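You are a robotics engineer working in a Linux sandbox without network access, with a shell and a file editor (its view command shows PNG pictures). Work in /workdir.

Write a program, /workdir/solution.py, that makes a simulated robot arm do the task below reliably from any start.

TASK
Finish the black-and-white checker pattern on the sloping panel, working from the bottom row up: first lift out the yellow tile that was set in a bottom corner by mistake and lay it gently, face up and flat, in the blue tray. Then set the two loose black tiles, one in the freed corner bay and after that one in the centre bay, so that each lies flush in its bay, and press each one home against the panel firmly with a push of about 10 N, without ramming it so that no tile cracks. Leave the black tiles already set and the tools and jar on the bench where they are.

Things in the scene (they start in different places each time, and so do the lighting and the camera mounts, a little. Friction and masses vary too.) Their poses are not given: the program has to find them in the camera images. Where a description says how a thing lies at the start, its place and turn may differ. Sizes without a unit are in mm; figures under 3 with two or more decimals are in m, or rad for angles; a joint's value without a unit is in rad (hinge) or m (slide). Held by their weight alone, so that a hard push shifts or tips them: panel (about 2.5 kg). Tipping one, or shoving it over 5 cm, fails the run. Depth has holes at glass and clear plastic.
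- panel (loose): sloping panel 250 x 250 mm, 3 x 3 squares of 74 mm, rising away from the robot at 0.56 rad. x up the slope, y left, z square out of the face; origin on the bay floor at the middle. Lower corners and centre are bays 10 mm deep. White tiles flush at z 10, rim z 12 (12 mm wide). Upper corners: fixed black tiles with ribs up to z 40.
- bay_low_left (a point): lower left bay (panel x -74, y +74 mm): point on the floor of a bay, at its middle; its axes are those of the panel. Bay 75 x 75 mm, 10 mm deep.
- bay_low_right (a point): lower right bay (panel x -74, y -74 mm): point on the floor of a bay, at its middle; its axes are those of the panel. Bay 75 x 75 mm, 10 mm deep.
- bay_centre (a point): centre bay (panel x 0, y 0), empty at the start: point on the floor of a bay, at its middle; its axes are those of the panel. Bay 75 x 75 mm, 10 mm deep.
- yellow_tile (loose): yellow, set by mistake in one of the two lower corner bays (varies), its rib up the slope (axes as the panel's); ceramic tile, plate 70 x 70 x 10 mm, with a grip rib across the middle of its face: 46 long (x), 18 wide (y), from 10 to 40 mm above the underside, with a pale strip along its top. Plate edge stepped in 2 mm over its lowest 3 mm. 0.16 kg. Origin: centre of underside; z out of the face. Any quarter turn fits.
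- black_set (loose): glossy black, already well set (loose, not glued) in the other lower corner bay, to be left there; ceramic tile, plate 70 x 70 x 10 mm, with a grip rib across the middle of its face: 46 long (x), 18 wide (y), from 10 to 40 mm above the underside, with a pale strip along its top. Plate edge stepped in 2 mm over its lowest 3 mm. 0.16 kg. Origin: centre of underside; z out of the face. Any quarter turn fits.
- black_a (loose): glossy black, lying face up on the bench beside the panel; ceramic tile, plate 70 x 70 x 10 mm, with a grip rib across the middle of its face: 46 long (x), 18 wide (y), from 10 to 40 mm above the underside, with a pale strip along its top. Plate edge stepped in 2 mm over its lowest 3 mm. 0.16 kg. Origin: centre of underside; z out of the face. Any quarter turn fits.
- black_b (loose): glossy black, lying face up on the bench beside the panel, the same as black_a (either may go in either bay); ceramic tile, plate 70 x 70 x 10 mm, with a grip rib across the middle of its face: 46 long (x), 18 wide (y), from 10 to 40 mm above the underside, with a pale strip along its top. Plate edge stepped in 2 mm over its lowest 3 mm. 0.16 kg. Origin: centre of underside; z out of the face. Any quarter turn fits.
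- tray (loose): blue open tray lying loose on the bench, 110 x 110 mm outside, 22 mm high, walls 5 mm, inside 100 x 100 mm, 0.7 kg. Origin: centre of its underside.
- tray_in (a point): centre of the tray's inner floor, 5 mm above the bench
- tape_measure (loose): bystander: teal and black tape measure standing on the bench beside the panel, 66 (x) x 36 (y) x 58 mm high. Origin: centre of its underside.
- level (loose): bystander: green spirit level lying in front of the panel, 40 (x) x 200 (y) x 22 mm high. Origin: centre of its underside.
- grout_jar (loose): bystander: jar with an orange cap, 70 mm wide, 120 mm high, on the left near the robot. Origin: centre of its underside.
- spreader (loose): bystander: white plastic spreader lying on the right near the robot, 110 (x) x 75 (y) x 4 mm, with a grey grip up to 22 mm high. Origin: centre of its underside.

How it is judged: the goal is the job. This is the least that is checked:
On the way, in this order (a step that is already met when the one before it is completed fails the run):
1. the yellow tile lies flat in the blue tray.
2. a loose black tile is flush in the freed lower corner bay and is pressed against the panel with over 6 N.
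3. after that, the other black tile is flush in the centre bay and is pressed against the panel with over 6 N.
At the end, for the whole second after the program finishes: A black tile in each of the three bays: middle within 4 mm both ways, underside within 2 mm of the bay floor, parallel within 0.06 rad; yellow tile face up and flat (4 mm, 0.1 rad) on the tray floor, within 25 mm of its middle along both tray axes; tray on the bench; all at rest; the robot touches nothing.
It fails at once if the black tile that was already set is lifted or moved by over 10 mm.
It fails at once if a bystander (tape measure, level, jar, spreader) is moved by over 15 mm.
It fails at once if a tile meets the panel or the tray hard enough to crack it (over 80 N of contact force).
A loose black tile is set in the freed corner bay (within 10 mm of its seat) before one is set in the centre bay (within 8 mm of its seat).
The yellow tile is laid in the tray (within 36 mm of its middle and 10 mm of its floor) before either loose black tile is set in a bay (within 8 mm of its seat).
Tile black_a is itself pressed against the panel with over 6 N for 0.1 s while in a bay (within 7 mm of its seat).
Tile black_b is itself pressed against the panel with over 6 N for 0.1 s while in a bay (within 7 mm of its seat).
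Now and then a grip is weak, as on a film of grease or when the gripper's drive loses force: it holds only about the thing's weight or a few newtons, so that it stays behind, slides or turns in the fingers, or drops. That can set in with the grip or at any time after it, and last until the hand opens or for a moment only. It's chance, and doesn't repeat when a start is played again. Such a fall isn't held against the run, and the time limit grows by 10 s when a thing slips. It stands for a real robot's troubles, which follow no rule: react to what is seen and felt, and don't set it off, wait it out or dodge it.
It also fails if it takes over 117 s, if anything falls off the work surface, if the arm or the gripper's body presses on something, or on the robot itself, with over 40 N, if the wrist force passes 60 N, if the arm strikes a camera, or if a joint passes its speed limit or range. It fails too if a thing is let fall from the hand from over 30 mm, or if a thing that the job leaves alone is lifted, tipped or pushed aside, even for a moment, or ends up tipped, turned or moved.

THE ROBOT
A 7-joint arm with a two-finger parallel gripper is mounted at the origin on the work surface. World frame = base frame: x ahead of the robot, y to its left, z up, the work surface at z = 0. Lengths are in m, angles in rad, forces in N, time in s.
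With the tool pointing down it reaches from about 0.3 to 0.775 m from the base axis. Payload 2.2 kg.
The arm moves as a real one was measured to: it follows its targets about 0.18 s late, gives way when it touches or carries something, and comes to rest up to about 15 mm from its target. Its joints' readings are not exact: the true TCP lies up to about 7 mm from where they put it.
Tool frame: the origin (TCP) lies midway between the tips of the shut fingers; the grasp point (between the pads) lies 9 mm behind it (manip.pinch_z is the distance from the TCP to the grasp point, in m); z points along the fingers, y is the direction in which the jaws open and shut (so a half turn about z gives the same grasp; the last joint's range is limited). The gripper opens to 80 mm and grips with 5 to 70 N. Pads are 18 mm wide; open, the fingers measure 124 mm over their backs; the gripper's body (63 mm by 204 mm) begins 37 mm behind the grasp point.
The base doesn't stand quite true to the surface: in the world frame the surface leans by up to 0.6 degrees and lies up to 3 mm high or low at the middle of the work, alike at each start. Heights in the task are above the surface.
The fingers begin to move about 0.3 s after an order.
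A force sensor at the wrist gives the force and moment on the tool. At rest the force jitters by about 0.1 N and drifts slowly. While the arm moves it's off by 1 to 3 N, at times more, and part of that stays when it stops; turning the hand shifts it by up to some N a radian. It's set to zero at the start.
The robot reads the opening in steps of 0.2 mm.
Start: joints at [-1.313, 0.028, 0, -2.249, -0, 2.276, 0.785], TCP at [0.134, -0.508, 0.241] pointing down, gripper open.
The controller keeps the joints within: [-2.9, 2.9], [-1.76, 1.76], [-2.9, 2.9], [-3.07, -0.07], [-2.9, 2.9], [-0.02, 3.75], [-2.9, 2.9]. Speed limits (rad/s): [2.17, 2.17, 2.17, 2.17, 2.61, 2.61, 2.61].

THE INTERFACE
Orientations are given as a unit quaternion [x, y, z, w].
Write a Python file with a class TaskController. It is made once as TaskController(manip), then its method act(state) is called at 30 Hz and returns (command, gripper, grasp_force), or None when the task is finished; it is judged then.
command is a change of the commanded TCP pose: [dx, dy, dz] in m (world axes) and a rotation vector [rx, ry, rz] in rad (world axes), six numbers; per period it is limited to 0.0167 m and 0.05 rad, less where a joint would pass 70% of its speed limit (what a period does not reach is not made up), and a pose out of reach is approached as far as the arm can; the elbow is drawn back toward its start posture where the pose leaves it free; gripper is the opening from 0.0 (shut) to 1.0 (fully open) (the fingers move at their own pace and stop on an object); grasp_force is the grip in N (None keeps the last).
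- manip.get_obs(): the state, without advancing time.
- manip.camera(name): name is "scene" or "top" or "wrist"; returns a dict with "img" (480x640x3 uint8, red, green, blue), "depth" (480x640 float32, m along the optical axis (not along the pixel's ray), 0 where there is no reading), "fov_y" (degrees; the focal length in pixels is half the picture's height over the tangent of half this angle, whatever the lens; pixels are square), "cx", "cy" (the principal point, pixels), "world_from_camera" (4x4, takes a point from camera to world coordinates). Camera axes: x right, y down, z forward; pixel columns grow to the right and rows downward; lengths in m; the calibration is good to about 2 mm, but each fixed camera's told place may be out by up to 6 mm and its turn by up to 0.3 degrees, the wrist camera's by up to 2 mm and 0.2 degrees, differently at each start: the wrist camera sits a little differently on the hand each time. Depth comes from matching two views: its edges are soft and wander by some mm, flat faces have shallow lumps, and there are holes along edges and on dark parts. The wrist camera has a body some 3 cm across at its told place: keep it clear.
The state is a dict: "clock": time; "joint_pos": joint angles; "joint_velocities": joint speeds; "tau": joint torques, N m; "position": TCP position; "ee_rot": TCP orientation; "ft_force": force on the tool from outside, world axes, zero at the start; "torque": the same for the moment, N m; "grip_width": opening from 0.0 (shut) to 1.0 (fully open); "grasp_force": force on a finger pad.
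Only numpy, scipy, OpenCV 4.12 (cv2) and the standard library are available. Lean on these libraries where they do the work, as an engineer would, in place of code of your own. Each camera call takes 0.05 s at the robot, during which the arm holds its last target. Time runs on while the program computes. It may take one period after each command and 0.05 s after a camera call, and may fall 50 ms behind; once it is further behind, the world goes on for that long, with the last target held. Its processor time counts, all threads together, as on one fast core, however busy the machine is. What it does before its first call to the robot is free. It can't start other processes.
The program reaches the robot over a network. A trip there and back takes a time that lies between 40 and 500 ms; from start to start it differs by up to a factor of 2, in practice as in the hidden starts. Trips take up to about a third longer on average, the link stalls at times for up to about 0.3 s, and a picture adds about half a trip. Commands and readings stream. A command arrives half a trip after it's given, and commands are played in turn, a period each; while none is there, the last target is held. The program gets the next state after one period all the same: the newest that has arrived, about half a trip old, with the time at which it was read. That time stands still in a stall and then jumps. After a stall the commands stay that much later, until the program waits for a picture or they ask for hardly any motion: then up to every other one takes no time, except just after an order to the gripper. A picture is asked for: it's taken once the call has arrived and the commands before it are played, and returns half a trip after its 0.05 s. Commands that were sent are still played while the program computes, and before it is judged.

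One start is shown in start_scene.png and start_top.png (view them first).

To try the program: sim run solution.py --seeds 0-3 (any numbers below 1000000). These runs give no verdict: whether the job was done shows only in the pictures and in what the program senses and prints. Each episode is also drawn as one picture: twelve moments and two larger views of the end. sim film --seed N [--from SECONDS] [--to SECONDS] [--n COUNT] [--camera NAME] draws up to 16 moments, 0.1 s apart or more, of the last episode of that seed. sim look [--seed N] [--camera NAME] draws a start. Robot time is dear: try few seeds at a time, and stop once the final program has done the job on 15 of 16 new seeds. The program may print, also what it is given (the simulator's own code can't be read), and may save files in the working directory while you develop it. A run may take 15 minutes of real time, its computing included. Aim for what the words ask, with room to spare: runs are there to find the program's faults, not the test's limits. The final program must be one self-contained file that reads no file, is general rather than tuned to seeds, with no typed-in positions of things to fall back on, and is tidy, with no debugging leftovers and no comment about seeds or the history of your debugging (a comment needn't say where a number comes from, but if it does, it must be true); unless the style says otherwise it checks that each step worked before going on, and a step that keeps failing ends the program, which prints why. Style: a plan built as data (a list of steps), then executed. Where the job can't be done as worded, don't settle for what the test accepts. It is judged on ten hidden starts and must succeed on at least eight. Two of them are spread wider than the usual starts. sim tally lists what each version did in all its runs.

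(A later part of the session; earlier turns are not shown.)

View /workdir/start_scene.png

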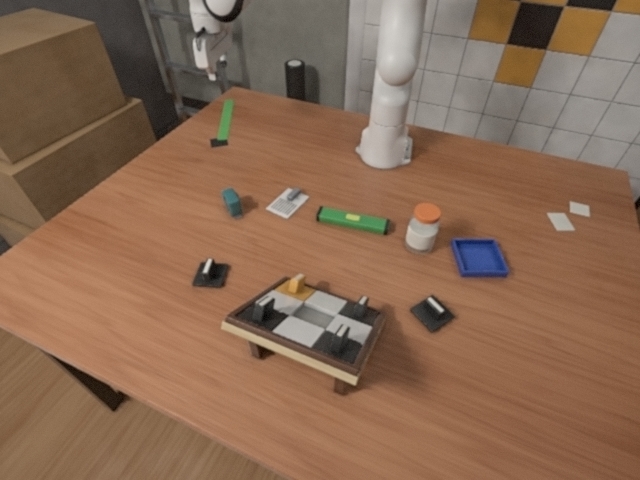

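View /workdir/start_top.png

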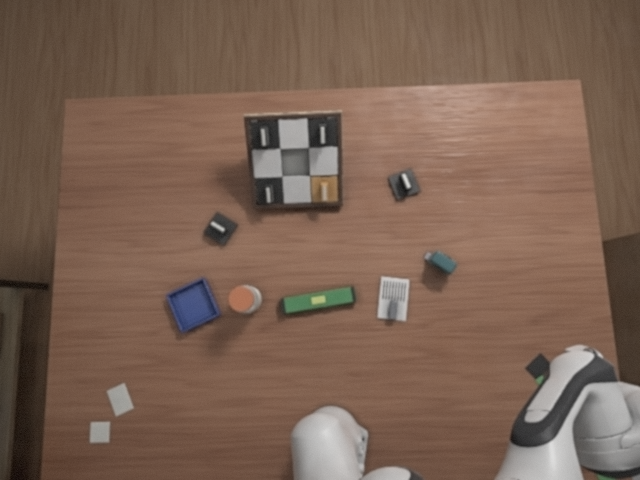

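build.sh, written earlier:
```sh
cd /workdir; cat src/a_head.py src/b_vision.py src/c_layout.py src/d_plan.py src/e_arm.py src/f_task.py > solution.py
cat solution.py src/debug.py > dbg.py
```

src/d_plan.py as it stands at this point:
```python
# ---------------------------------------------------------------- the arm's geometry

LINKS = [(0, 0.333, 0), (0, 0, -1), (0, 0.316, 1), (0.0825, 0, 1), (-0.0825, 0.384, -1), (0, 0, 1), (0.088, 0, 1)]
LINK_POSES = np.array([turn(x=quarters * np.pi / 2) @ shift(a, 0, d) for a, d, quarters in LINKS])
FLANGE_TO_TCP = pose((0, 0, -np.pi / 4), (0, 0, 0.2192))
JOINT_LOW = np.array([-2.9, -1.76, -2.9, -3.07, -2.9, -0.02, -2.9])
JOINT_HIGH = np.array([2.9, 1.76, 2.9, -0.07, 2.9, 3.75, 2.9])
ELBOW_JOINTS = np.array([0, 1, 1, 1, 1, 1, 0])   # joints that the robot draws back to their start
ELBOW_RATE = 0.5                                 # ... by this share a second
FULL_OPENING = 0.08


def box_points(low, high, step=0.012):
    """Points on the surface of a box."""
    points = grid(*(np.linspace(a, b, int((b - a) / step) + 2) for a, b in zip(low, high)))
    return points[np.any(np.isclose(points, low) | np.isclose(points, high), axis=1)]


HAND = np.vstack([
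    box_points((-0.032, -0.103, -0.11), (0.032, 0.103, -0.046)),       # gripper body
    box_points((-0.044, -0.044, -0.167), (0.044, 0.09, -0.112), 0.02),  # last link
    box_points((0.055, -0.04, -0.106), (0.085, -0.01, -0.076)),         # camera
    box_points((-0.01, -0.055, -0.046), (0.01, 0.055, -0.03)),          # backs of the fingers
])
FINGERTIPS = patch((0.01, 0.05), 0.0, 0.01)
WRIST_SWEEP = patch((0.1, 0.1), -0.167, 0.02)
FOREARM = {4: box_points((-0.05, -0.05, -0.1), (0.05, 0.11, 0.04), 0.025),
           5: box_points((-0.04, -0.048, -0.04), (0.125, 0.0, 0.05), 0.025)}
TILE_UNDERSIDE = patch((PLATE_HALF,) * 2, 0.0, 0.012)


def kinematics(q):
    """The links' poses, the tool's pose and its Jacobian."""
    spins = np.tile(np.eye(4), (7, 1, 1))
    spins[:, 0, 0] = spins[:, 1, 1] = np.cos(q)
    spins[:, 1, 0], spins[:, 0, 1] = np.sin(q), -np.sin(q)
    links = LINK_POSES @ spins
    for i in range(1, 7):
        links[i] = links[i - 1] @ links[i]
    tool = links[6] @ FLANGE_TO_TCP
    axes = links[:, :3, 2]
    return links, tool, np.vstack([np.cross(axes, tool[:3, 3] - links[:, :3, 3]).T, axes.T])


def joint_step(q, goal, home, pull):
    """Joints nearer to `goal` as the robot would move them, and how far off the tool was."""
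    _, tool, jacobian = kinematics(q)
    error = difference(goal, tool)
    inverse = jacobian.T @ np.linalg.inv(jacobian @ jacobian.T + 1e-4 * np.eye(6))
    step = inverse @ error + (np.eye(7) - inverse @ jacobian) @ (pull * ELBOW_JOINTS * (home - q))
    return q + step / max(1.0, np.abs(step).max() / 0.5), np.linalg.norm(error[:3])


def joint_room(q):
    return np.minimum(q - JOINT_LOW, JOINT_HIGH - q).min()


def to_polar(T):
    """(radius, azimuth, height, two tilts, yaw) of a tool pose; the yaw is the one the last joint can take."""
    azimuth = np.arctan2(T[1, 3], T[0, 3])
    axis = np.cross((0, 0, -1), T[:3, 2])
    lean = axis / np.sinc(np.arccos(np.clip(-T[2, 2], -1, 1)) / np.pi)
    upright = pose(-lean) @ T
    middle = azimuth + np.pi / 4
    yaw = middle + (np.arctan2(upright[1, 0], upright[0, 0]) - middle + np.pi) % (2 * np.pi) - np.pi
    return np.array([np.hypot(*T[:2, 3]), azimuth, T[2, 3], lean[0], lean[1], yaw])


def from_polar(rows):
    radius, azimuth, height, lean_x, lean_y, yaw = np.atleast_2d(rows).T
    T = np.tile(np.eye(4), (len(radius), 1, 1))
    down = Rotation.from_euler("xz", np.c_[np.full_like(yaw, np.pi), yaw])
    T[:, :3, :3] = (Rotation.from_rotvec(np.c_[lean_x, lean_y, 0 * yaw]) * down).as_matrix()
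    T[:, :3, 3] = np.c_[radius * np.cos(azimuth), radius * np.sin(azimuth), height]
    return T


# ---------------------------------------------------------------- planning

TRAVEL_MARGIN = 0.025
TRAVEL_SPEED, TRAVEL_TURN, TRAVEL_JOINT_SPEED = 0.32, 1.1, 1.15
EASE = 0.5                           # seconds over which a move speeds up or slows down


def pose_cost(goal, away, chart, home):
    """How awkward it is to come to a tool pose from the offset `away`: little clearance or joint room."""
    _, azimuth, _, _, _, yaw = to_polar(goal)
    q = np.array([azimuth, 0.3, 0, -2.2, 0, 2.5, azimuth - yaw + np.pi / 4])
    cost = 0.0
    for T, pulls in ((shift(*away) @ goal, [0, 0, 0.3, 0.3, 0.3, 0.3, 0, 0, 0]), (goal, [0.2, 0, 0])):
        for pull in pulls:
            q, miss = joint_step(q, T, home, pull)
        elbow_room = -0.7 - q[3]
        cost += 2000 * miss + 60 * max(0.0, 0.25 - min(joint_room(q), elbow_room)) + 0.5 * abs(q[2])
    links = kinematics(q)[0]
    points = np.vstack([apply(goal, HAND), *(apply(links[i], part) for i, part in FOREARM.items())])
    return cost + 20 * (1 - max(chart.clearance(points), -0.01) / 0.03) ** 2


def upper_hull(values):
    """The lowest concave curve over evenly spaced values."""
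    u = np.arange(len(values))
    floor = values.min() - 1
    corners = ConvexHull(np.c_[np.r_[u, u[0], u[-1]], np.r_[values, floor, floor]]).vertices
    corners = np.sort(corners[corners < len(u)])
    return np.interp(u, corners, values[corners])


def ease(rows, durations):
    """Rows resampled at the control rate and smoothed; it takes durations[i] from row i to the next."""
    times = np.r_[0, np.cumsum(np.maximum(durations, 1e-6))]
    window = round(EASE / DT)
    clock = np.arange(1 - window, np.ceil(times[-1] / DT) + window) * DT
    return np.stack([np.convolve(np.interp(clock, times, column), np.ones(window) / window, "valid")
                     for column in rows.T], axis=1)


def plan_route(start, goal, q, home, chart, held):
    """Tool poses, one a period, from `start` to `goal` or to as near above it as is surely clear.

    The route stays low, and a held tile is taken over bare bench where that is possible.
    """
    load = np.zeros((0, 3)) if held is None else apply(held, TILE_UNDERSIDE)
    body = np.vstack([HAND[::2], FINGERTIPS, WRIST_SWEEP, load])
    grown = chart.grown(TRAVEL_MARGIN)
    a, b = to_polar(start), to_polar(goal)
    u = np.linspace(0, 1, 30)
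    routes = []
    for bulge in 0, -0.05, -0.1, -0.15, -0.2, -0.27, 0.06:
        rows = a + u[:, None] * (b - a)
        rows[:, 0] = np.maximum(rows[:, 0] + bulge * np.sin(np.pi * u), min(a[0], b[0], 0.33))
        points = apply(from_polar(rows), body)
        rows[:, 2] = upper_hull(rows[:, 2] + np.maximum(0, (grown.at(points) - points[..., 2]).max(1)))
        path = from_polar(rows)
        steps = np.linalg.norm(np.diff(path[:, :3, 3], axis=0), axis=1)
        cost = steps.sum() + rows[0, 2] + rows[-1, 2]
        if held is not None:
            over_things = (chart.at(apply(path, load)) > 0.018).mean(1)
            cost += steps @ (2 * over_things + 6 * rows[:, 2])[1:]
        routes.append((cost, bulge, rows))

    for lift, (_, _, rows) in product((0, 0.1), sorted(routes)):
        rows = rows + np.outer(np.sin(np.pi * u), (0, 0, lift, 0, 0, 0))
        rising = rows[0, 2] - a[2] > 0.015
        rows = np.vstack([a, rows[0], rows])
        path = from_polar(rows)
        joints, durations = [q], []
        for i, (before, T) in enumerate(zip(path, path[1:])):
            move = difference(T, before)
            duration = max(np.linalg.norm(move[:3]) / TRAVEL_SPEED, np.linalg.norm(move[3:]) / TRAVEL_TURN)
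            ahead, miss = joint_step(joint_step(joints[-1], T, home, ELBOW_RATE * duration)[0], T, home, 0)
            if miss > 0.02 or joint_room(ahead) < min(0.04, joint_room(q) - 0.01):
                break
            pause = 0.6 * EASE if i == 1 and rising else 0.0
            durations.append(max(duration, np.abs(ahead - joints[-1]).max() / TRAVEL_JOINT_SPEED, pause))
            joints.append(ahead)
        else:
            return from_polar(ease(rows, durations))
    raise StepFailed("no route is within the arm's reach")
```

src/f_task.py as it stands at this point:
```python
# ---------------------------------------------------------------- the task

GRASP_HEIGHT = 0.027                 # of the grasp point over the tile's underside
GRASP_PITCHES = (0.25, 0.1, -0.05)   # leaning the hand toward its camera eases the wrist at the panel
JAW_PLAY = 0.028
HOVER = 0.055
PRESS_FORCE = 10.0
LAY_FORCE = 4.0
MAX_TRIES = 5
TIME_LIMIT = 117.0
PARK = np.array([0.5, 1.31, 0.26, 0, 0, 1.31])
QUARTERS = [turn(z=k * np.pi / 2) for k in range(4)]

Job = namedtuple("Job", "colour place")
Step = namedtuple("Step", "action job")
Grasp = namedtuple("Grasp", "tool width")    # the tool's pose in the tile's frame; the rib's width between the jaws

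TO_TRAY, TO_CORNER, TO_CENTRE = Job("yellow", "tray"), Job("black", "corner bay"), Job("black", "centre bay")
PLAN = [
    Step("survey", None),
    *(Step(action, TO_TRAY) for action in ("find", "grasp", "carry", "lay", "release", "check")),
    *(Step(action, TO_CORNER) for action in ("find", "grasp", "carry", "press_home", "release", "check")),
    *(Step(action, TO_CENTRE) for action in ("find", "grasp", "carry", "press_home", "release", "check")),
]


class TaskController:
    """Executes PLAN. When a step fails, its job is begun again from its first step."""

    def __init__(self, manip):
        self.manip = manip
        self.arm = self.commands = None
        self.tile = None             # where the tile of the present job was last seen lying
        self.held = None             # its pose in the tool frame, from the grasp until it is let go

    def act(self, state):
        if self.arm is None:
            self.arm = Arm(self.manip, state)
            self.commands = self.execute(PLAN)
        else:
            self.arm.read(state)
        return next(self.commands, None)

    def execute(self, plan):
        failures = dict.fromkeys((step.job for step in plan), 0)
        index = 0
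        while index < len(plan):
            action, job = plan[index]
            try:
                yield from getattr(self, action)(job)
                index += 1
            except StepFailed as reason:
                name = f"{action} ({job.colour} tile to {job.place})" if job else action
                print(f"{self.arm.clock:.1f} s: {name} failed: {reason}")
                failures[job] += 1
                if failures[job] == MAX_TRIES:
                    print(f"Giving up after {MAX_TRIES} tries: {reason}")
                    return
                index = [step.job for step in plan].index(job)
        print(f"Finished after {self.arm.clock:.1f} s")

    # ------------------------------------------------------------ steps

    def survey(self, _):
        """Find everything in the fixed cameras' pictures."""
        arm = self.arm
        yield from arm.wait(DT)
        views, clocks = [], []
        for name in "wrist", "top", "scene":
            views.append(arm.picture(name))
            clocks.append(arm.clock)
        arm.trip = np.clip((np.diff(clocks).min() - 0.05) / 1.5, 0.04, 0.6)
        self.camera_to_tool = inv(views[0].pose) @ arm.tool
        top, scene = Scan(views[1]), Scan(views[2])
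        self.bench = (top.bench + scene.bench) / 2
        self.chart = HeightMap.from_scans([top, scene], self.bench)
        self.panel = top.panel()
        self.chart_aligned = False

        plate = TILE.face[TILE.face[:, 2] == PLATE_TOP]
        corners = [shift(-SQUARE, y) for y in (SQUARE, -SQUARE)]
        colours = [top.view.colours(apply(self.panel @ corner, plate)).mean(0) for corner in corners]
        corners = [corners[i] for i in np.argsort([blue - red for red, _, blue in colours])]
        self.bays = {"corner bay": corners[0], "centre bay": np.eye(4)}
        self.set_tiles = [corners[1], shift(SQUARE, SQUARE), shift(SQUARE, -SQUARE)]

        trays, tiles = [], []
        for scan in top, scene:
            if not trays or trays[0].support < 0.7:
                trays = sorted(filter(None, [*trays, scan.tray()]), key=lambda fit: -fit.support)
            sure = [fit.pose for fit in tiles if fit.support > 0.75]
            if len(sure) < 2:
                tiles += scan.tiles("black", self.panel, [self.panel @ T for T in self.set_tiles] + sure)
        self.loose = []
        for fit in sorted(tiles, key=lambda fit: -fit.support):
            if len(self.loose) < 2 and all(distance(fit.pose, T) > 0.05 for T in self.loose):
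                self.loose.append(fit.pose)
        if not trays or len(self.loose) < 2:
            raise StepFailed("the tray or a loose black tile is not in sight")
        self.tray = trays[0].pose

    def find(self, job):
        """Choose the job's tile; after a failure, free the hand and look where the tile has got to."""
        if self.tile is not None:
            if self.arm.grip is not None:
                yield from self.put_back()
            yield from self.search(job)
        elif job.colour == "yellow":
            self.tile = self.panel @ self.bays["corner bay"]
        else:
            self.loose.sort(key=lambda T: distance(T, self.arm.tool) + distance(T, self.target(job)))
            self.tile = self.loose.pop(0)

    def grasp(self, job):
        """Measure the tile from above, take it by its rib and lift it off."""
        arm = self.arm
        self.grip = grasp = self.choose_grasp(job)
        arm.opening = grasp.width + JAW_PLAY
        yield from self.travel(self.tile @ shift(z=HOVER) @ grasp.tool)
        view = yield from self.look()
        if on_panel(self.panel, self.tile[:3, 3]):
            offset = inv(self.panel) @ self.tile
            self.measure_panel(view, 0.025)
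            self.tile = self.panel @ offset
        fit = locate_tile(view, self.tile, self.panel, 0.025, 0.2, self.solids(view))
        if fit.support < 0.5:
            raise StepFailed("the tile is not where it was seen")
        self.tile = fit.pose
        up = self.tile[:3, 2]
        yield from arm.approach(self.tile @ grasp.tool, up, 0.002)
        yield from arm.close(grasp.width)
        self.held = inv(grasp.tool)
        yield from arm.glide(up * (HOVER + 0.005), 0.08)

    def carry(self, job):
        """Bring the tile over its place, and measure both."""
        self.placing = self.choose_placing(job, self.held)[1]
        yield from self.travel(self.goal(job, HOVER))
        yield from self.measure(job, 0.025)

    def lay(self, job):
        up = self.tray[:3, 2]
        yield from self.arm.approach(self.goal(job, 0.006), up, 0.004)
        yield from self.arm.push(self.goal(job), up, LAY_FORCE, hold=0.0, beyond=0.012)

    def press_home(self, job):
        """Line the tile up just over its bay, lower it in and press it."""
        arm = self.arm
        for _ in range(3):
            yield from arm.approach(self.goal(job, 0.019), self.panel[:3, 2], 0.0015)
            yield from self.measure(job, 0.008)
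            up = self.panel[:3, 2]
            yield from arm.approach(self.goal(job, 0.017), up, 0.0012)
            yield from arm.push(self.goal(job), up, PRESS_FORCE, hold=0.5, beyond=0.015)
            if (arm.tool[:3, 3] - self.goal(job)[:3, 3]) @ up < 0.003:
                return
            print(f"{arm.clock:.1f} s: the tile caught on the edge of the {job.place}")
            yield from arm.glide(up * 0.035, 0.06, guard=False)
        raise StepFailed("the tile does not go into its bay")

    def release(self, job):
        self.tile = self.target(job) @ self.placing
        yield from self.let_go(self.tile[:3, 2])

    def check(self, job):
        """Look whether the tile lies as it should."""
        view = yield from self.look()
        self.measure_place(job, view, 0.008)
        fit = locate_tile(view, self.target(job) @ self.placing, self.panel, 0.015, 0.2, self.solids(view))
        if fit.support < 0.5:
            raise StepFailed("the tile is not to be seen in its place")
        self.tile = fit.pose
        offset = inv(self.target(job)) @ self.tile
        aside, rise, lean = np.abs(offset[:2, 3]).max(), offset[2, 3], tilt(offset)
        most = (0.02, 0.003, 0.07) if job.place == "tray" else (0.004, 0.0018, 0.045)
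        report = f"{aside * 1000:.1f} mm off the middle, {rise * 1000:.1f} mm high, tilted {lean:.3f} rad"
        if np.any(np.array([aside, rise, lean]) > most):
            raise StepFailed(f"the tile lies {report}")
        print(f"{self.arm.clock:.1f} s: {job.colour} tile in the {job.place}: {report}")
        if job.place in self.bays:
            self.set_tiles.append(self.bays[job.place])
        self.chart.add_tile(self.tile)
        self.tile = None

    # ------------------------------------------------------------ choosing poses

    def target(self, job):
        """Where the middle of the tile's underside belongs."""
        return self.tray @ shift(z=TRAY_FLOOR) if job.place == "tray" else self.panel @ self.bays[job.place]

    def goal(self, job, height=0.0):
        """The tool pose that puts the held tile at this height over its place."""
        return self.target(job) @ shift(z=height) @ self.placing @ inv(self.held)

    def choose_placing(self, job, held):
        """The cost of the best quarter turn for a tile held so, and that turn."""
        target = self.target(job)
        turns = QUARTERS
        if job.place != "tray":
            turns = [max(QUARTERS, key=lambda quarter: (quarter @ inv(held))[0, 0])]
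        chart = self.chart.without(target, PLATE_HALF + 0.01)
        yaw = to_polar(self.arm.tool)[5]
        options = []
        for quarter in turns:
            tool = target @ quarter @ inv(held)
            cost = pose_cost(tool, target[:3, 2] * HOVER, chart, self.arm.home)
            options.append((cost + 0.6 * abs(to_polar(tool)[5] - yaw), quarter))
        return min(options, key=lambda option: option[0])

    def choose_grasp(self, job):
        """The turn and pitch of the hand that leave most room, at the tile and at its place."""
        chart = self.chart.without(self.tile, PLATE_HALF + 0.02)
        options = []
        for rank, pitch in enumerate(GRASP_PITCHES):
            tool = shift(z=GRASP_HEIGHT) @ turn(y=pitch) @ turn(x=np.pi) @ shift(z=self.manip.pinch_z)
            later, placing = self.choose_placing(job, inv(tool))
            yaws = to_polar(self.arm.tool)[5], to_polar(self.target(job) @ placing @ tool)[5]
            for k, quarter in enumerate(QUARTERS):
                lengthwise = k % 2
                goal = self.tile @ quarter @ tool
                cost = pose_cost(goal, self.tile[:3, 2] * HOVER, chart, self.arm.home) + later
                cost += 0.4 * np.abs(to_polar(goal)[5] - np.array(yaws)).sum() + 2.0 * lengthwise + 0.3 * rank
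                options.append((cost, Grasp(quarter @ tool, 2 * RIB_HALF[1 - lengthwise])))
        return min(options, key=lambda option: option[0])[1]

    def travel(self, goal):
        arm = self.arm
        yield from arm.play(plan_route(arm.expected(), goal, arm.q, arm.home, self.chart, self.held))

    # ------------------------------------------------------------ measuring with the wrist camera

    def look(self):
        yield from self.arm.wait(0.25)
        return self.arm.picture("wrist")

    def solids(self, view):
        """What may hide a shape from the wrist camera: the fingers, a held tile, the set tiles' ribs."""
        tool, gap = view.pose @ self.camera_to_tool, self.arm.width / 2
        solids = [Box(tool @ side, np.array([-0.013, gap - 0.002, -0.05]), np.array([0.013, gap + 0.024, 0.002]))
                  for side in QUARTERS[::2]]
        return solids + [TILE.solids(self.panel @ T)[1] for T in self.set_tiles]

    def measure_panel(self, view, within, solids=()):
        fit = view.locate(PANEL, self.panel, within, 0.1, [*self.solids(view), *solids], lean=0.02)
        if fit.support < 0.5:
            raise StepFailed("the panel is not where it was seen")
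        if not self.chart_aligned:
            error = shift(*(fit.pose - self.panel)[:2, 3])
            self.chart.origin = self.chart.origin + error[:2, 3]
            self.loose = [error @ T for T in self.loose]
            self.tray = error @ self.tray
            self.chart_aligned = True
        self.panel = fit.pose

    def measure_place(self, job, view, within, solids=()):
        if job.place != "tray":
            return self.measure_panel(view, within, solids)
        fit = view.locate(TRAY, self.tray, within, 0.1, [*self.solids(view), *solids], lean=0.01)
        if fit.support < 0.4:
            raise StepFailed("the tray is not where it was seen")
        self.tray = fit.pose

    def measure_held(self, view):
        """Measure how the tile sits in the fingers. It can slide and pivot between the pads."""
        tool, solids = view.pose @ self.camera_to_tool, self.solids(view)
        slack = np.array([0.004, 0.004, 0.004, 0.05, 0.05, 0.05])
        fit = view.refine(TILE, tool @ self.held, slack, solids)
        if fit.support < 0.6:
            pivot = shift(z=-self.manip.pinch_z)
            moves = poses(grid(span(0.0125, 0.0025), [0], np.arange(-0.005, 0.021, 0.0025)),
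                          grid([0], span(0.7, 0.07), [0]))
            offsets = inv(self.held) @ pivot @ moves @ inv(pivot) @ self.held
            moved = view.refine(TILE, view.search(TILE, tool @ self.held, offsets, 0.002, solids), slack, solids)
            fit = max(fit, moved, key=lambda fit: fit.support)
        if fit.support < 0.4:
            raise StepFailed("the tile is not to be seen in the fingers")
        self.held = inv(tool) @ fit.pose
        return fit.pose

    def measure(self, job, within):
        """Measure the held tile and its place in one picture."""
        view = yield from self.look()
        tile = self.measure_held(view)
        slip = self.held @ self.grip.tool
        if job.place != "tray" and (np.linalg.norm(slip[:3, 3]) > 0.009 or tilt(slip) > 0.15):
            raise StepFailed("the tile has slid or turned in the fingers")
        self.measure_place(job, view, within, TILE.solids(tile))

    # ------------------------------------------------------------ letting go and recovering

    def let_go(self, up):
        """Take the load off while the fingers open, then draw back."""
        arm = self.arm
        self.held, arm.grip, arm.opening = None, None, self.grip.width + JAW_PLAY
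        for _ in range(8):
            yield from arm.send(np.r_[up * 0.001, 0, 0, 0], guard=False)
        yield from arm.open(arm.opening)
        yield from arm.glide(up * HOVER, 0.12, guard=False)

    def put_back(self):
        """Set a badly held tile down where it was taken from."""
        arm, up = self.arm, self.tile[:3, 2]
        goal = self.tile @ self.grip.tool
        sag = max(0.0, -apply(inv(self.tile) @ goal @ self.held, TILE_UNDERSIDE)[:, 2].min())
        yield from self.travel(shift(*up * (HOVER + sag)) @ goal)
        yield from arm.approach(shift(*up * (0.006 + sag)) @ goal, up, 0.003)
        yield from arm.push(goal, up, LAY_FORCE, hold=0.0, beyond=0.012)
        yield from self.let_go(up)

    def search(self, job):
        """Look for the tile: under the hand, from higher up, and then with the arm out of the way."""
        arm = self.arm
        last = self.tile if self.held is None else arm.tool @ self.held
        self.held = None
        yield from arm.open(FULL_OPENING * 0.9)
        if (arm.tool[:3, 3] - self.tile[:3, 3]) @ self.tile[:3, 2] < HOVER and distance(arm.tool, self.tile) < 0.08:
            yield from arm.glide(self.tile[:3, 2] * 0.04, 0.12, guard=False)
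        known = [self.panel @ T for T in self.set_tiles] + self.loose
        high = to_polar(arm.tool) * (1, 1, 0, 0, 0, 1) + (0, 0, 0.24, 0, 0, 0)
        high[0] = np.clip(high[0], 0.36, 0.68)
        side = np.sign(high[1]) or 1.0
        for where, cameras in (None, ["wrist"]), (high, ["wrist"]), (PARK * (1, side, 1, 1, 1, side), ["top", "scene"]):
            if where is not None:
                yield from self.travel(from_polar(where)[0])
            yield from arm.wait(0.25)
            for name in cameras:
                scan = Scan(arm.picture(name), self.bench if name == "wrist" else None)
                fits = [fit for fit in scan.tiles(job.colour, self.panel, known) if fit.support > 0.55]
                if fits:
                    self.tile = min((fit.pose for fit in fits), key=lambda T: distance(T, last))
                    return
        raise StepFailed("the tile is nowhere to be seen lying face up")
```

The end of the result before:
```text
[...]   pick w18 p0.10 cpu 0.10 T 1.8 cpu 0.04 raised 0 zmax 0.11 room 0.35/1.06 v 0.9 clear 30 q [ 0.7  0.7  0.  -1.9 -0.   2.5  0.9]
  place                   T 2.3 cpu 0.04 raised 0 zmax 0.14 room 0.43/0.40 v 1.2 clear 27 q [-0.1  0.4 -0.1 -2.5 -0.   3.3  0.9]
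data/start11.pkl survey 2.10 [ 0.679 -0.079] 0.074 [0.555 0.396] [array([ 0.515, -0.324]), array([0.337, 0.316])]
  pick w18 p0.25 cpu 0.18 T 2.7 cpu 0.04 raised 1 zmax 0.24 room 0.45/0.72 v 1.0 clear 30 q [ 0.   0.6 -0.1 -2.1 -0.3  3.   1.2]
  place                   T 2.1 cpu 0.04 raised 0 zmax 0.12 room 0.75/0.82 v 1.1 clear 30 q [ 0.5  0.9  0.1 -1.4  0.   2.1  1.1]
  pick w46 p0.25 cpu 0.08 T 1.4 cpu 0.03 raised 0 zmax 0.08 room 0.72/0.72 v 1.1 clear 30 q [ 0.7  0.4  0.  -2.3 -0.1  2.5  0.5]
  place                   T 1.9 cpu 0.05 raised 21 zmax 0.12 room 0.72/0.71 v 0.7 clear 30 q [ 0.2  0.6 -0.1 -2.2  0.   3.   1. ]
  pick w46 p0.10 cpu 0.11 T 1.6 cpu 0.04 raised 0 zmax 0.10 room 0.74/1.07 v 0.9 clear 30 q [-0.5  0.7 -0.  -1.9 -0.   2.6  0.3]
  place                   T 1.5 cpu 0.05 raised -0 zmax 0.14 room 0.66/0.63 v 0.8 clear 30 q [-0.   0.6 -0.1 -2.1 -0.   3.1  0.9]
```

```bash
cd /workdir; python - <<'E'
s=open('/workdir/src/d_plan.py').read()
s=s.replace('''        elbow_room = -0.7 - q[3]
        cost += 2000 * miss + 60 * max(0.0, 0.25 - min(joint_room(q), elbow_room)) + 0.5 * abs(q[2])
''','''        room = min(joint_room(q), STRETCHED_ELBOW - q[3])
        cost += 2000 * miss + 60 * max(0.0, 0.25 - room) + 0.7 * (abs(q[2]) + abs(q[4])) + 5 * max(0.0, q[5] - 2.95)
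''')
s=s.replace("FULL_OPENING = 0.08","STRETCHED_ELBOW = -0.7\nFULL_OPENING = 0.08")
s=s.replace('''        cost = steps.sum() + rows[0, 2] + rows[-1, 2]
''','''        wrist_radius = np.linalg.norm((path @ inv(FLANGE_TO_TCP))[:, :2, 3], axis=1)
        cost = steps.sum() + rows[0, 2] + rows[-1, 2] + 15 * np.maximum(0.39 - wrist_radius, 0).mean()
''')
open('/workdir/src/d_plan.py','w').write(s)
s=open('/workdir/src/f_task.py').read()
s=s.replace("GRASP_PITCHES = (0.25, 0.1, -0.05)   #","GRASP_PITCHES = (0.25, 0.1, 0.4, -0.05)  #")
open('/workdir/src/f_task.py','w').write(s)
E
sh build.sh; OMP_NUM_THREADS=1 python off.py data/start{0,1,3,5,7,10}.pkl; sim run dbg.py --seeds 2
```

```text
data/start0.pkl survey 2.16 [0.513 0.063] 0.074 [ 0.422 -0.409] [array([ 0.578, -0.383]), array([0.375, 0.423])]
  pick w18 p0.40 cpu 0.16 T 3.0 cpu 0.03 raised 4 zmax 0.24 room 0.38/0.44 v 1.0 clear 29 q [ 0.2  0.3  0.1 -2.5 -0.5  3.   1.7]
  place                   T 2.7 cpu 0.04 raised -0 zmax 0.12 room 0.24/0.98 v 1.1 clear 30 q [-0.8  0.8 -0.  -1.7  0.1  2.1  0.9]
  pick w18 p0.40 cpu 0.10 T 1.1 cpu 0.02 raised 1 zmax 0.07 room 0.73/0.62 v 1.1 clear 30 q [-0.6  1.1  0.  -1.   0.   1.8  0.9]
  place                   T 3.2 cpu 0.02 raised 23 zmax 0.12 room 0.24/0.44 v 1.2 clear 28 q [ 0.2  0.3  0.  -2.5 -0.5  3.   1.7]
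  pick w18 p0.25 cpu 0.09 T 1.5 cpu 0.04 raised 0 zmax 0.10 room 0.43/1.09 v 0.7 clear 30 q [ 0.7  0.6  0.1 -2.  -0.1  2.4  0.8]
  place                   T 2.0 cpu 0.04 raised 0 zmax 0.14 room 0.42/0.42 v 0.9 clear 21 q [ 0.4  0.3 -0.3 -2.6 -0.3  3.1  1.4]
data/start1.pkl survey 0.93 [0.52  0.114] -0.074 [0.679 0.222] [array([ 0.548, -0.38 ]), array([0.534, 0.412])]
  pick w46 p0.25 cpu 0.16 T 2.9 cpu 0.03 raised 4 zmax 0.24 room 0.44/0.46 v 1.2 clear 24 q [-0.   0.3  0.1 -2.5  2.1  2.8  0.1]
  place                   T 3.4 cpu 0.04 raised 108 zmax 0.20 room 0.42/0.67 v 1.2 clear 30 q [ 0.3  1.1  0.  -1.1  0.   1.9  0.9]
  pick w18 p0.40 cpu 0.13 T 1.8 cpu 0.05 raised 0 zmax 0.12 room 0.62/0.85 v 1.1 clear 30 q [ 0.5  0.9  0.2 -1.5  0.2  2.2  1.6]
  place                   T 2.0 cpu 0.04 raised 22 zmax 0.15 room 0.34/0.35 v 1.0 clear 30 q [ 0.   0.3  0.1 -2.6  0.2  3.1  0.5]
  pick w18 p0.25 cpu 0.10 T 2.1 cpu 0.02 raised 0 zmax 0.10 room 0.34/0.87 v 1.1 clear 30 q [-0.7  0.9  0.  -1.5  0.2  2.2  1.5]
  place                   T 2.5 cpu 0.03 raised 0 zmax 0.14 room 0.41/0.43 v 1.2 clear 21 q [ 0.1  0.3  0.1 -2.5 -0.2  3.1  0.9]
data/start3.pkl survey 1.09 [ 0.571 -0.027] -0.074 [0.496 0.264] [array([ 0.388, -0.324]), array([0.65 , 0.217])]
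  pick w18 p0.40 cpu 0.24 T 2.2 cpu 0.04 raised -0 zmax 0.24 room 0.46/0.50 v 0.5 clear 30 q [-0.4  0.4  0.2 -2.5 -0.   3.   0.5]
  place                   T 2.1 cpu 0.06 raised 0 zmax 0.12 room 0.43/1.06 v 1.1 clear 30 q [ 0.4  0.7  0.1 -1.8 -0.1  2.1  0.8]
  pick w18 p0.40 cpu 0.14 T 1.2 cpu 0.04 raised 0 zmax 0.08 room 0.89/0.79 v 1.1 clear 30 q [ 0.5  1.  -0.1 -1.3 -0.2  2.   0.1]
  place                   T 2.5 cpu 0.05 raised 17 zmax 0.17 room 0.38/0.51 v 1.2 clear 30 q [-0.1  0.4 -0.  -2.4  0.3  3.   0.3]
  pick w18 p0.25 cpu 0.08 T 1.3 cpu 0.05 raised -0 zmax 0.10 room 0.50/0.89 v 0.8 clear 30 q [-0.6  0.5 -0.1 -2.2 -0.   2.4  0.6]
  place                   T 1.6 cpu 0.06 raised 0 zmax 0.15 room 0.53/0.56 v 0.7 clear 21 q [-0.2  0.3  0.1 -2.4  0.   3.1  0.6]
data/start5.pkl survey 0.75 [0.499 0.125] -0.074 [0.599 0.401] [array([ 0.479, -0.329]), array([0.38 , 0.376])]
  pick w18 p0.40 cpu 0.13 T 2.7 cpu 0.04 raised 3 zmax 0.24 room 0.22/0.22 v 0.7 clear 30 q [ 0.1  0.3 -0.  -2.7 -0.5  3.1  1.4]
  place                   T 2.6 cpu 0.04 raised 0 zmax 0.18 room 0.21/0.67 v 1.1 clear 27 q [ 0.4  1.1  0.2 -1.1  0.2  2.   2. ]
  pick w18 p0.40 cpu 0.14 T 2.8 cpu 0.05 raised 0 zmax 0.08 room 0.75/1.02 v 0.8 clear 30 q [ 0.9  0.6 -0.  -2.  -0.4  2.3  0.2]
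  place                   T 2.3 cpu 0.06 raised 24 zmax 0.13 room 0.21/0.21 v 0.7 clear 28 q [ 0.3  0.3 -0.1 -2.7  0.1  3.2  1. ]
  pick w46 p0.25 cpu 0.17 T 1.9 cpu 0.05 raised -0 zmax 0.11 room 0.22/1.08 v 0.9 clear 18 q [-0.4  0.7 -0.2 -1.9 -0.1  2.4  0.2]
  place                   T 2.3 cpu 0.04 raised -0 zmax 0.14 room 0.33/0.42 v 1.2 clear 22 q [ 0.3  0.3 -0.2 -2.5 -0.7  3.1  1.7]
data/start7.pkl survey 0.70 [0.611 0.114] 0.074 [0.545 0.356] [array([0.398, 0.227]), array([ 0.682, -0.209])]
  pick w18 p0.25 cpu 0.17 T 3.2 cpu 0.03 raised 0 zmax 0.24 room 0.38/0.72 v 1.2 clear 30 q [ 0.4  0.5 -0.1 -2.3 -0.6  3.   1.8]
  place                   T 1.9 cpu 0.05 raised 0 zmax 0.12 room 0.68/0.75 v 1.0 clear 28 q [ 0.4  0.8  0.2 -1.8  0.3  2.5  2.1]
  pick w46 p0.40 cpu 0.14 T 1.9 cpu 0.04 raised 0 zmax 0.08 room 0.73/0.79 v 0.9 clear 30 q [ 0.4  0.5  0.1 -2.3 -0.   2.4  0.8]
  place                   T 1.3 cpu 0.03 raised 16 zmax 0.12 room 0.74/0.75 v 0.8 clear 30 q [ 0.4  0.5 -0.1 -2.2 -0.1  2.8  1.3]
  pick w18 p0.25 cpu 0.10 T 2.1 cpu 0.03 raised 0 zmax 0.14 room 0.71/0.68 v 1.1 clear 30 q [-0.3  1.1 -0.  -1.1  0.   2.   0.8]
  place                   T 2.0 cpu 0.03 raised 0 zmax 0.15 room 0.72/0.76 v 1.1 clear 21 q [ 0.3  0.4 -0.1 -2.2 -0.3  2.9  1.3]
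data/start10.pkl survey 0.76 [ 0.549 -0.06 ] 0.074 [ 0.534 -0.402] [array([ 0.674, -0.217]), array([0.443, 0.433])]
  pick w18 p0.40 cpu 0.21 T 2.6 cpu 0.04 raised 3 zmax 0.24 room 0.39/0.43 v 0.9 clear 30 q [-0.1  0.3  0.1 -2.5 -0.3  3.   1.2]
  place                   T 2.5 cpu 0.03 raised -0 zmax 0.12 room 0.37/0.78 v 1.1 clear 30 q [-0.5  1.  -0.1 -1.3 -0.2  2.   0.2]
  pick w18 p0.25 cpu 0.14 T 1.3 cpu 0.04 raised 89 zmax 0.16 room 0.88/0.66 v 0.8 clear 22 q [-0.3  1.1 -0.  -1.1  0.   1.9  0.8]
  place                   T 3.1 cpu 0.05 raised 25 zmax 0.20 room 0.36/0.40 v 1.2 clear 30 q [ 0.2  0.4 -0.3 -2.6 -0.4  3.3  1.4]
  pick w18 p0.25 cpu 0.08 T 1.8 cpu 0.04 raised 0 zmax 0.11 room 0.35/1.00 v 1.0 clear 30 q [ 0.7  0.8  0.  -1.7  0.   2.3  0.9]
  place                   T 2.1 cpu 0.06 raised 0 zmax 0.14 room 0.50/0.50 v 0.8 clear 21 q [-0.   0.3 -0.1 -2.5  0.1  3.1  0.7]
seed 2: ran (88.79 s, 4.12 s of it while the program computed)
  peaks (forces smoothed over 0.04 s; joint_speed as a share of its limit): {'wrist_N': 8.36, 'joint_speed': 0.38}
  printed:
    19.6 s: check (yellow tile to tray) failed: the tray is not where it was seen
    37.3 s: check (yellow tile to tray) failed: the tray is not where it was seen
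    53.8 s: check (yellow tile to tray) failed: the tray is not where it was seen
    70.3 s: check (yellow tile to tray) failed: the tray is not where it was seen
    87.0 s: check (yellow tile to tray) failed: the tray is not where it was seen
    Giving up after 5 tries: the tray is not where it was seen
    log 49a79d trip 0.21
seed 2 drawn, picture: /workdir/pics/film_14_2.png
1 run
```

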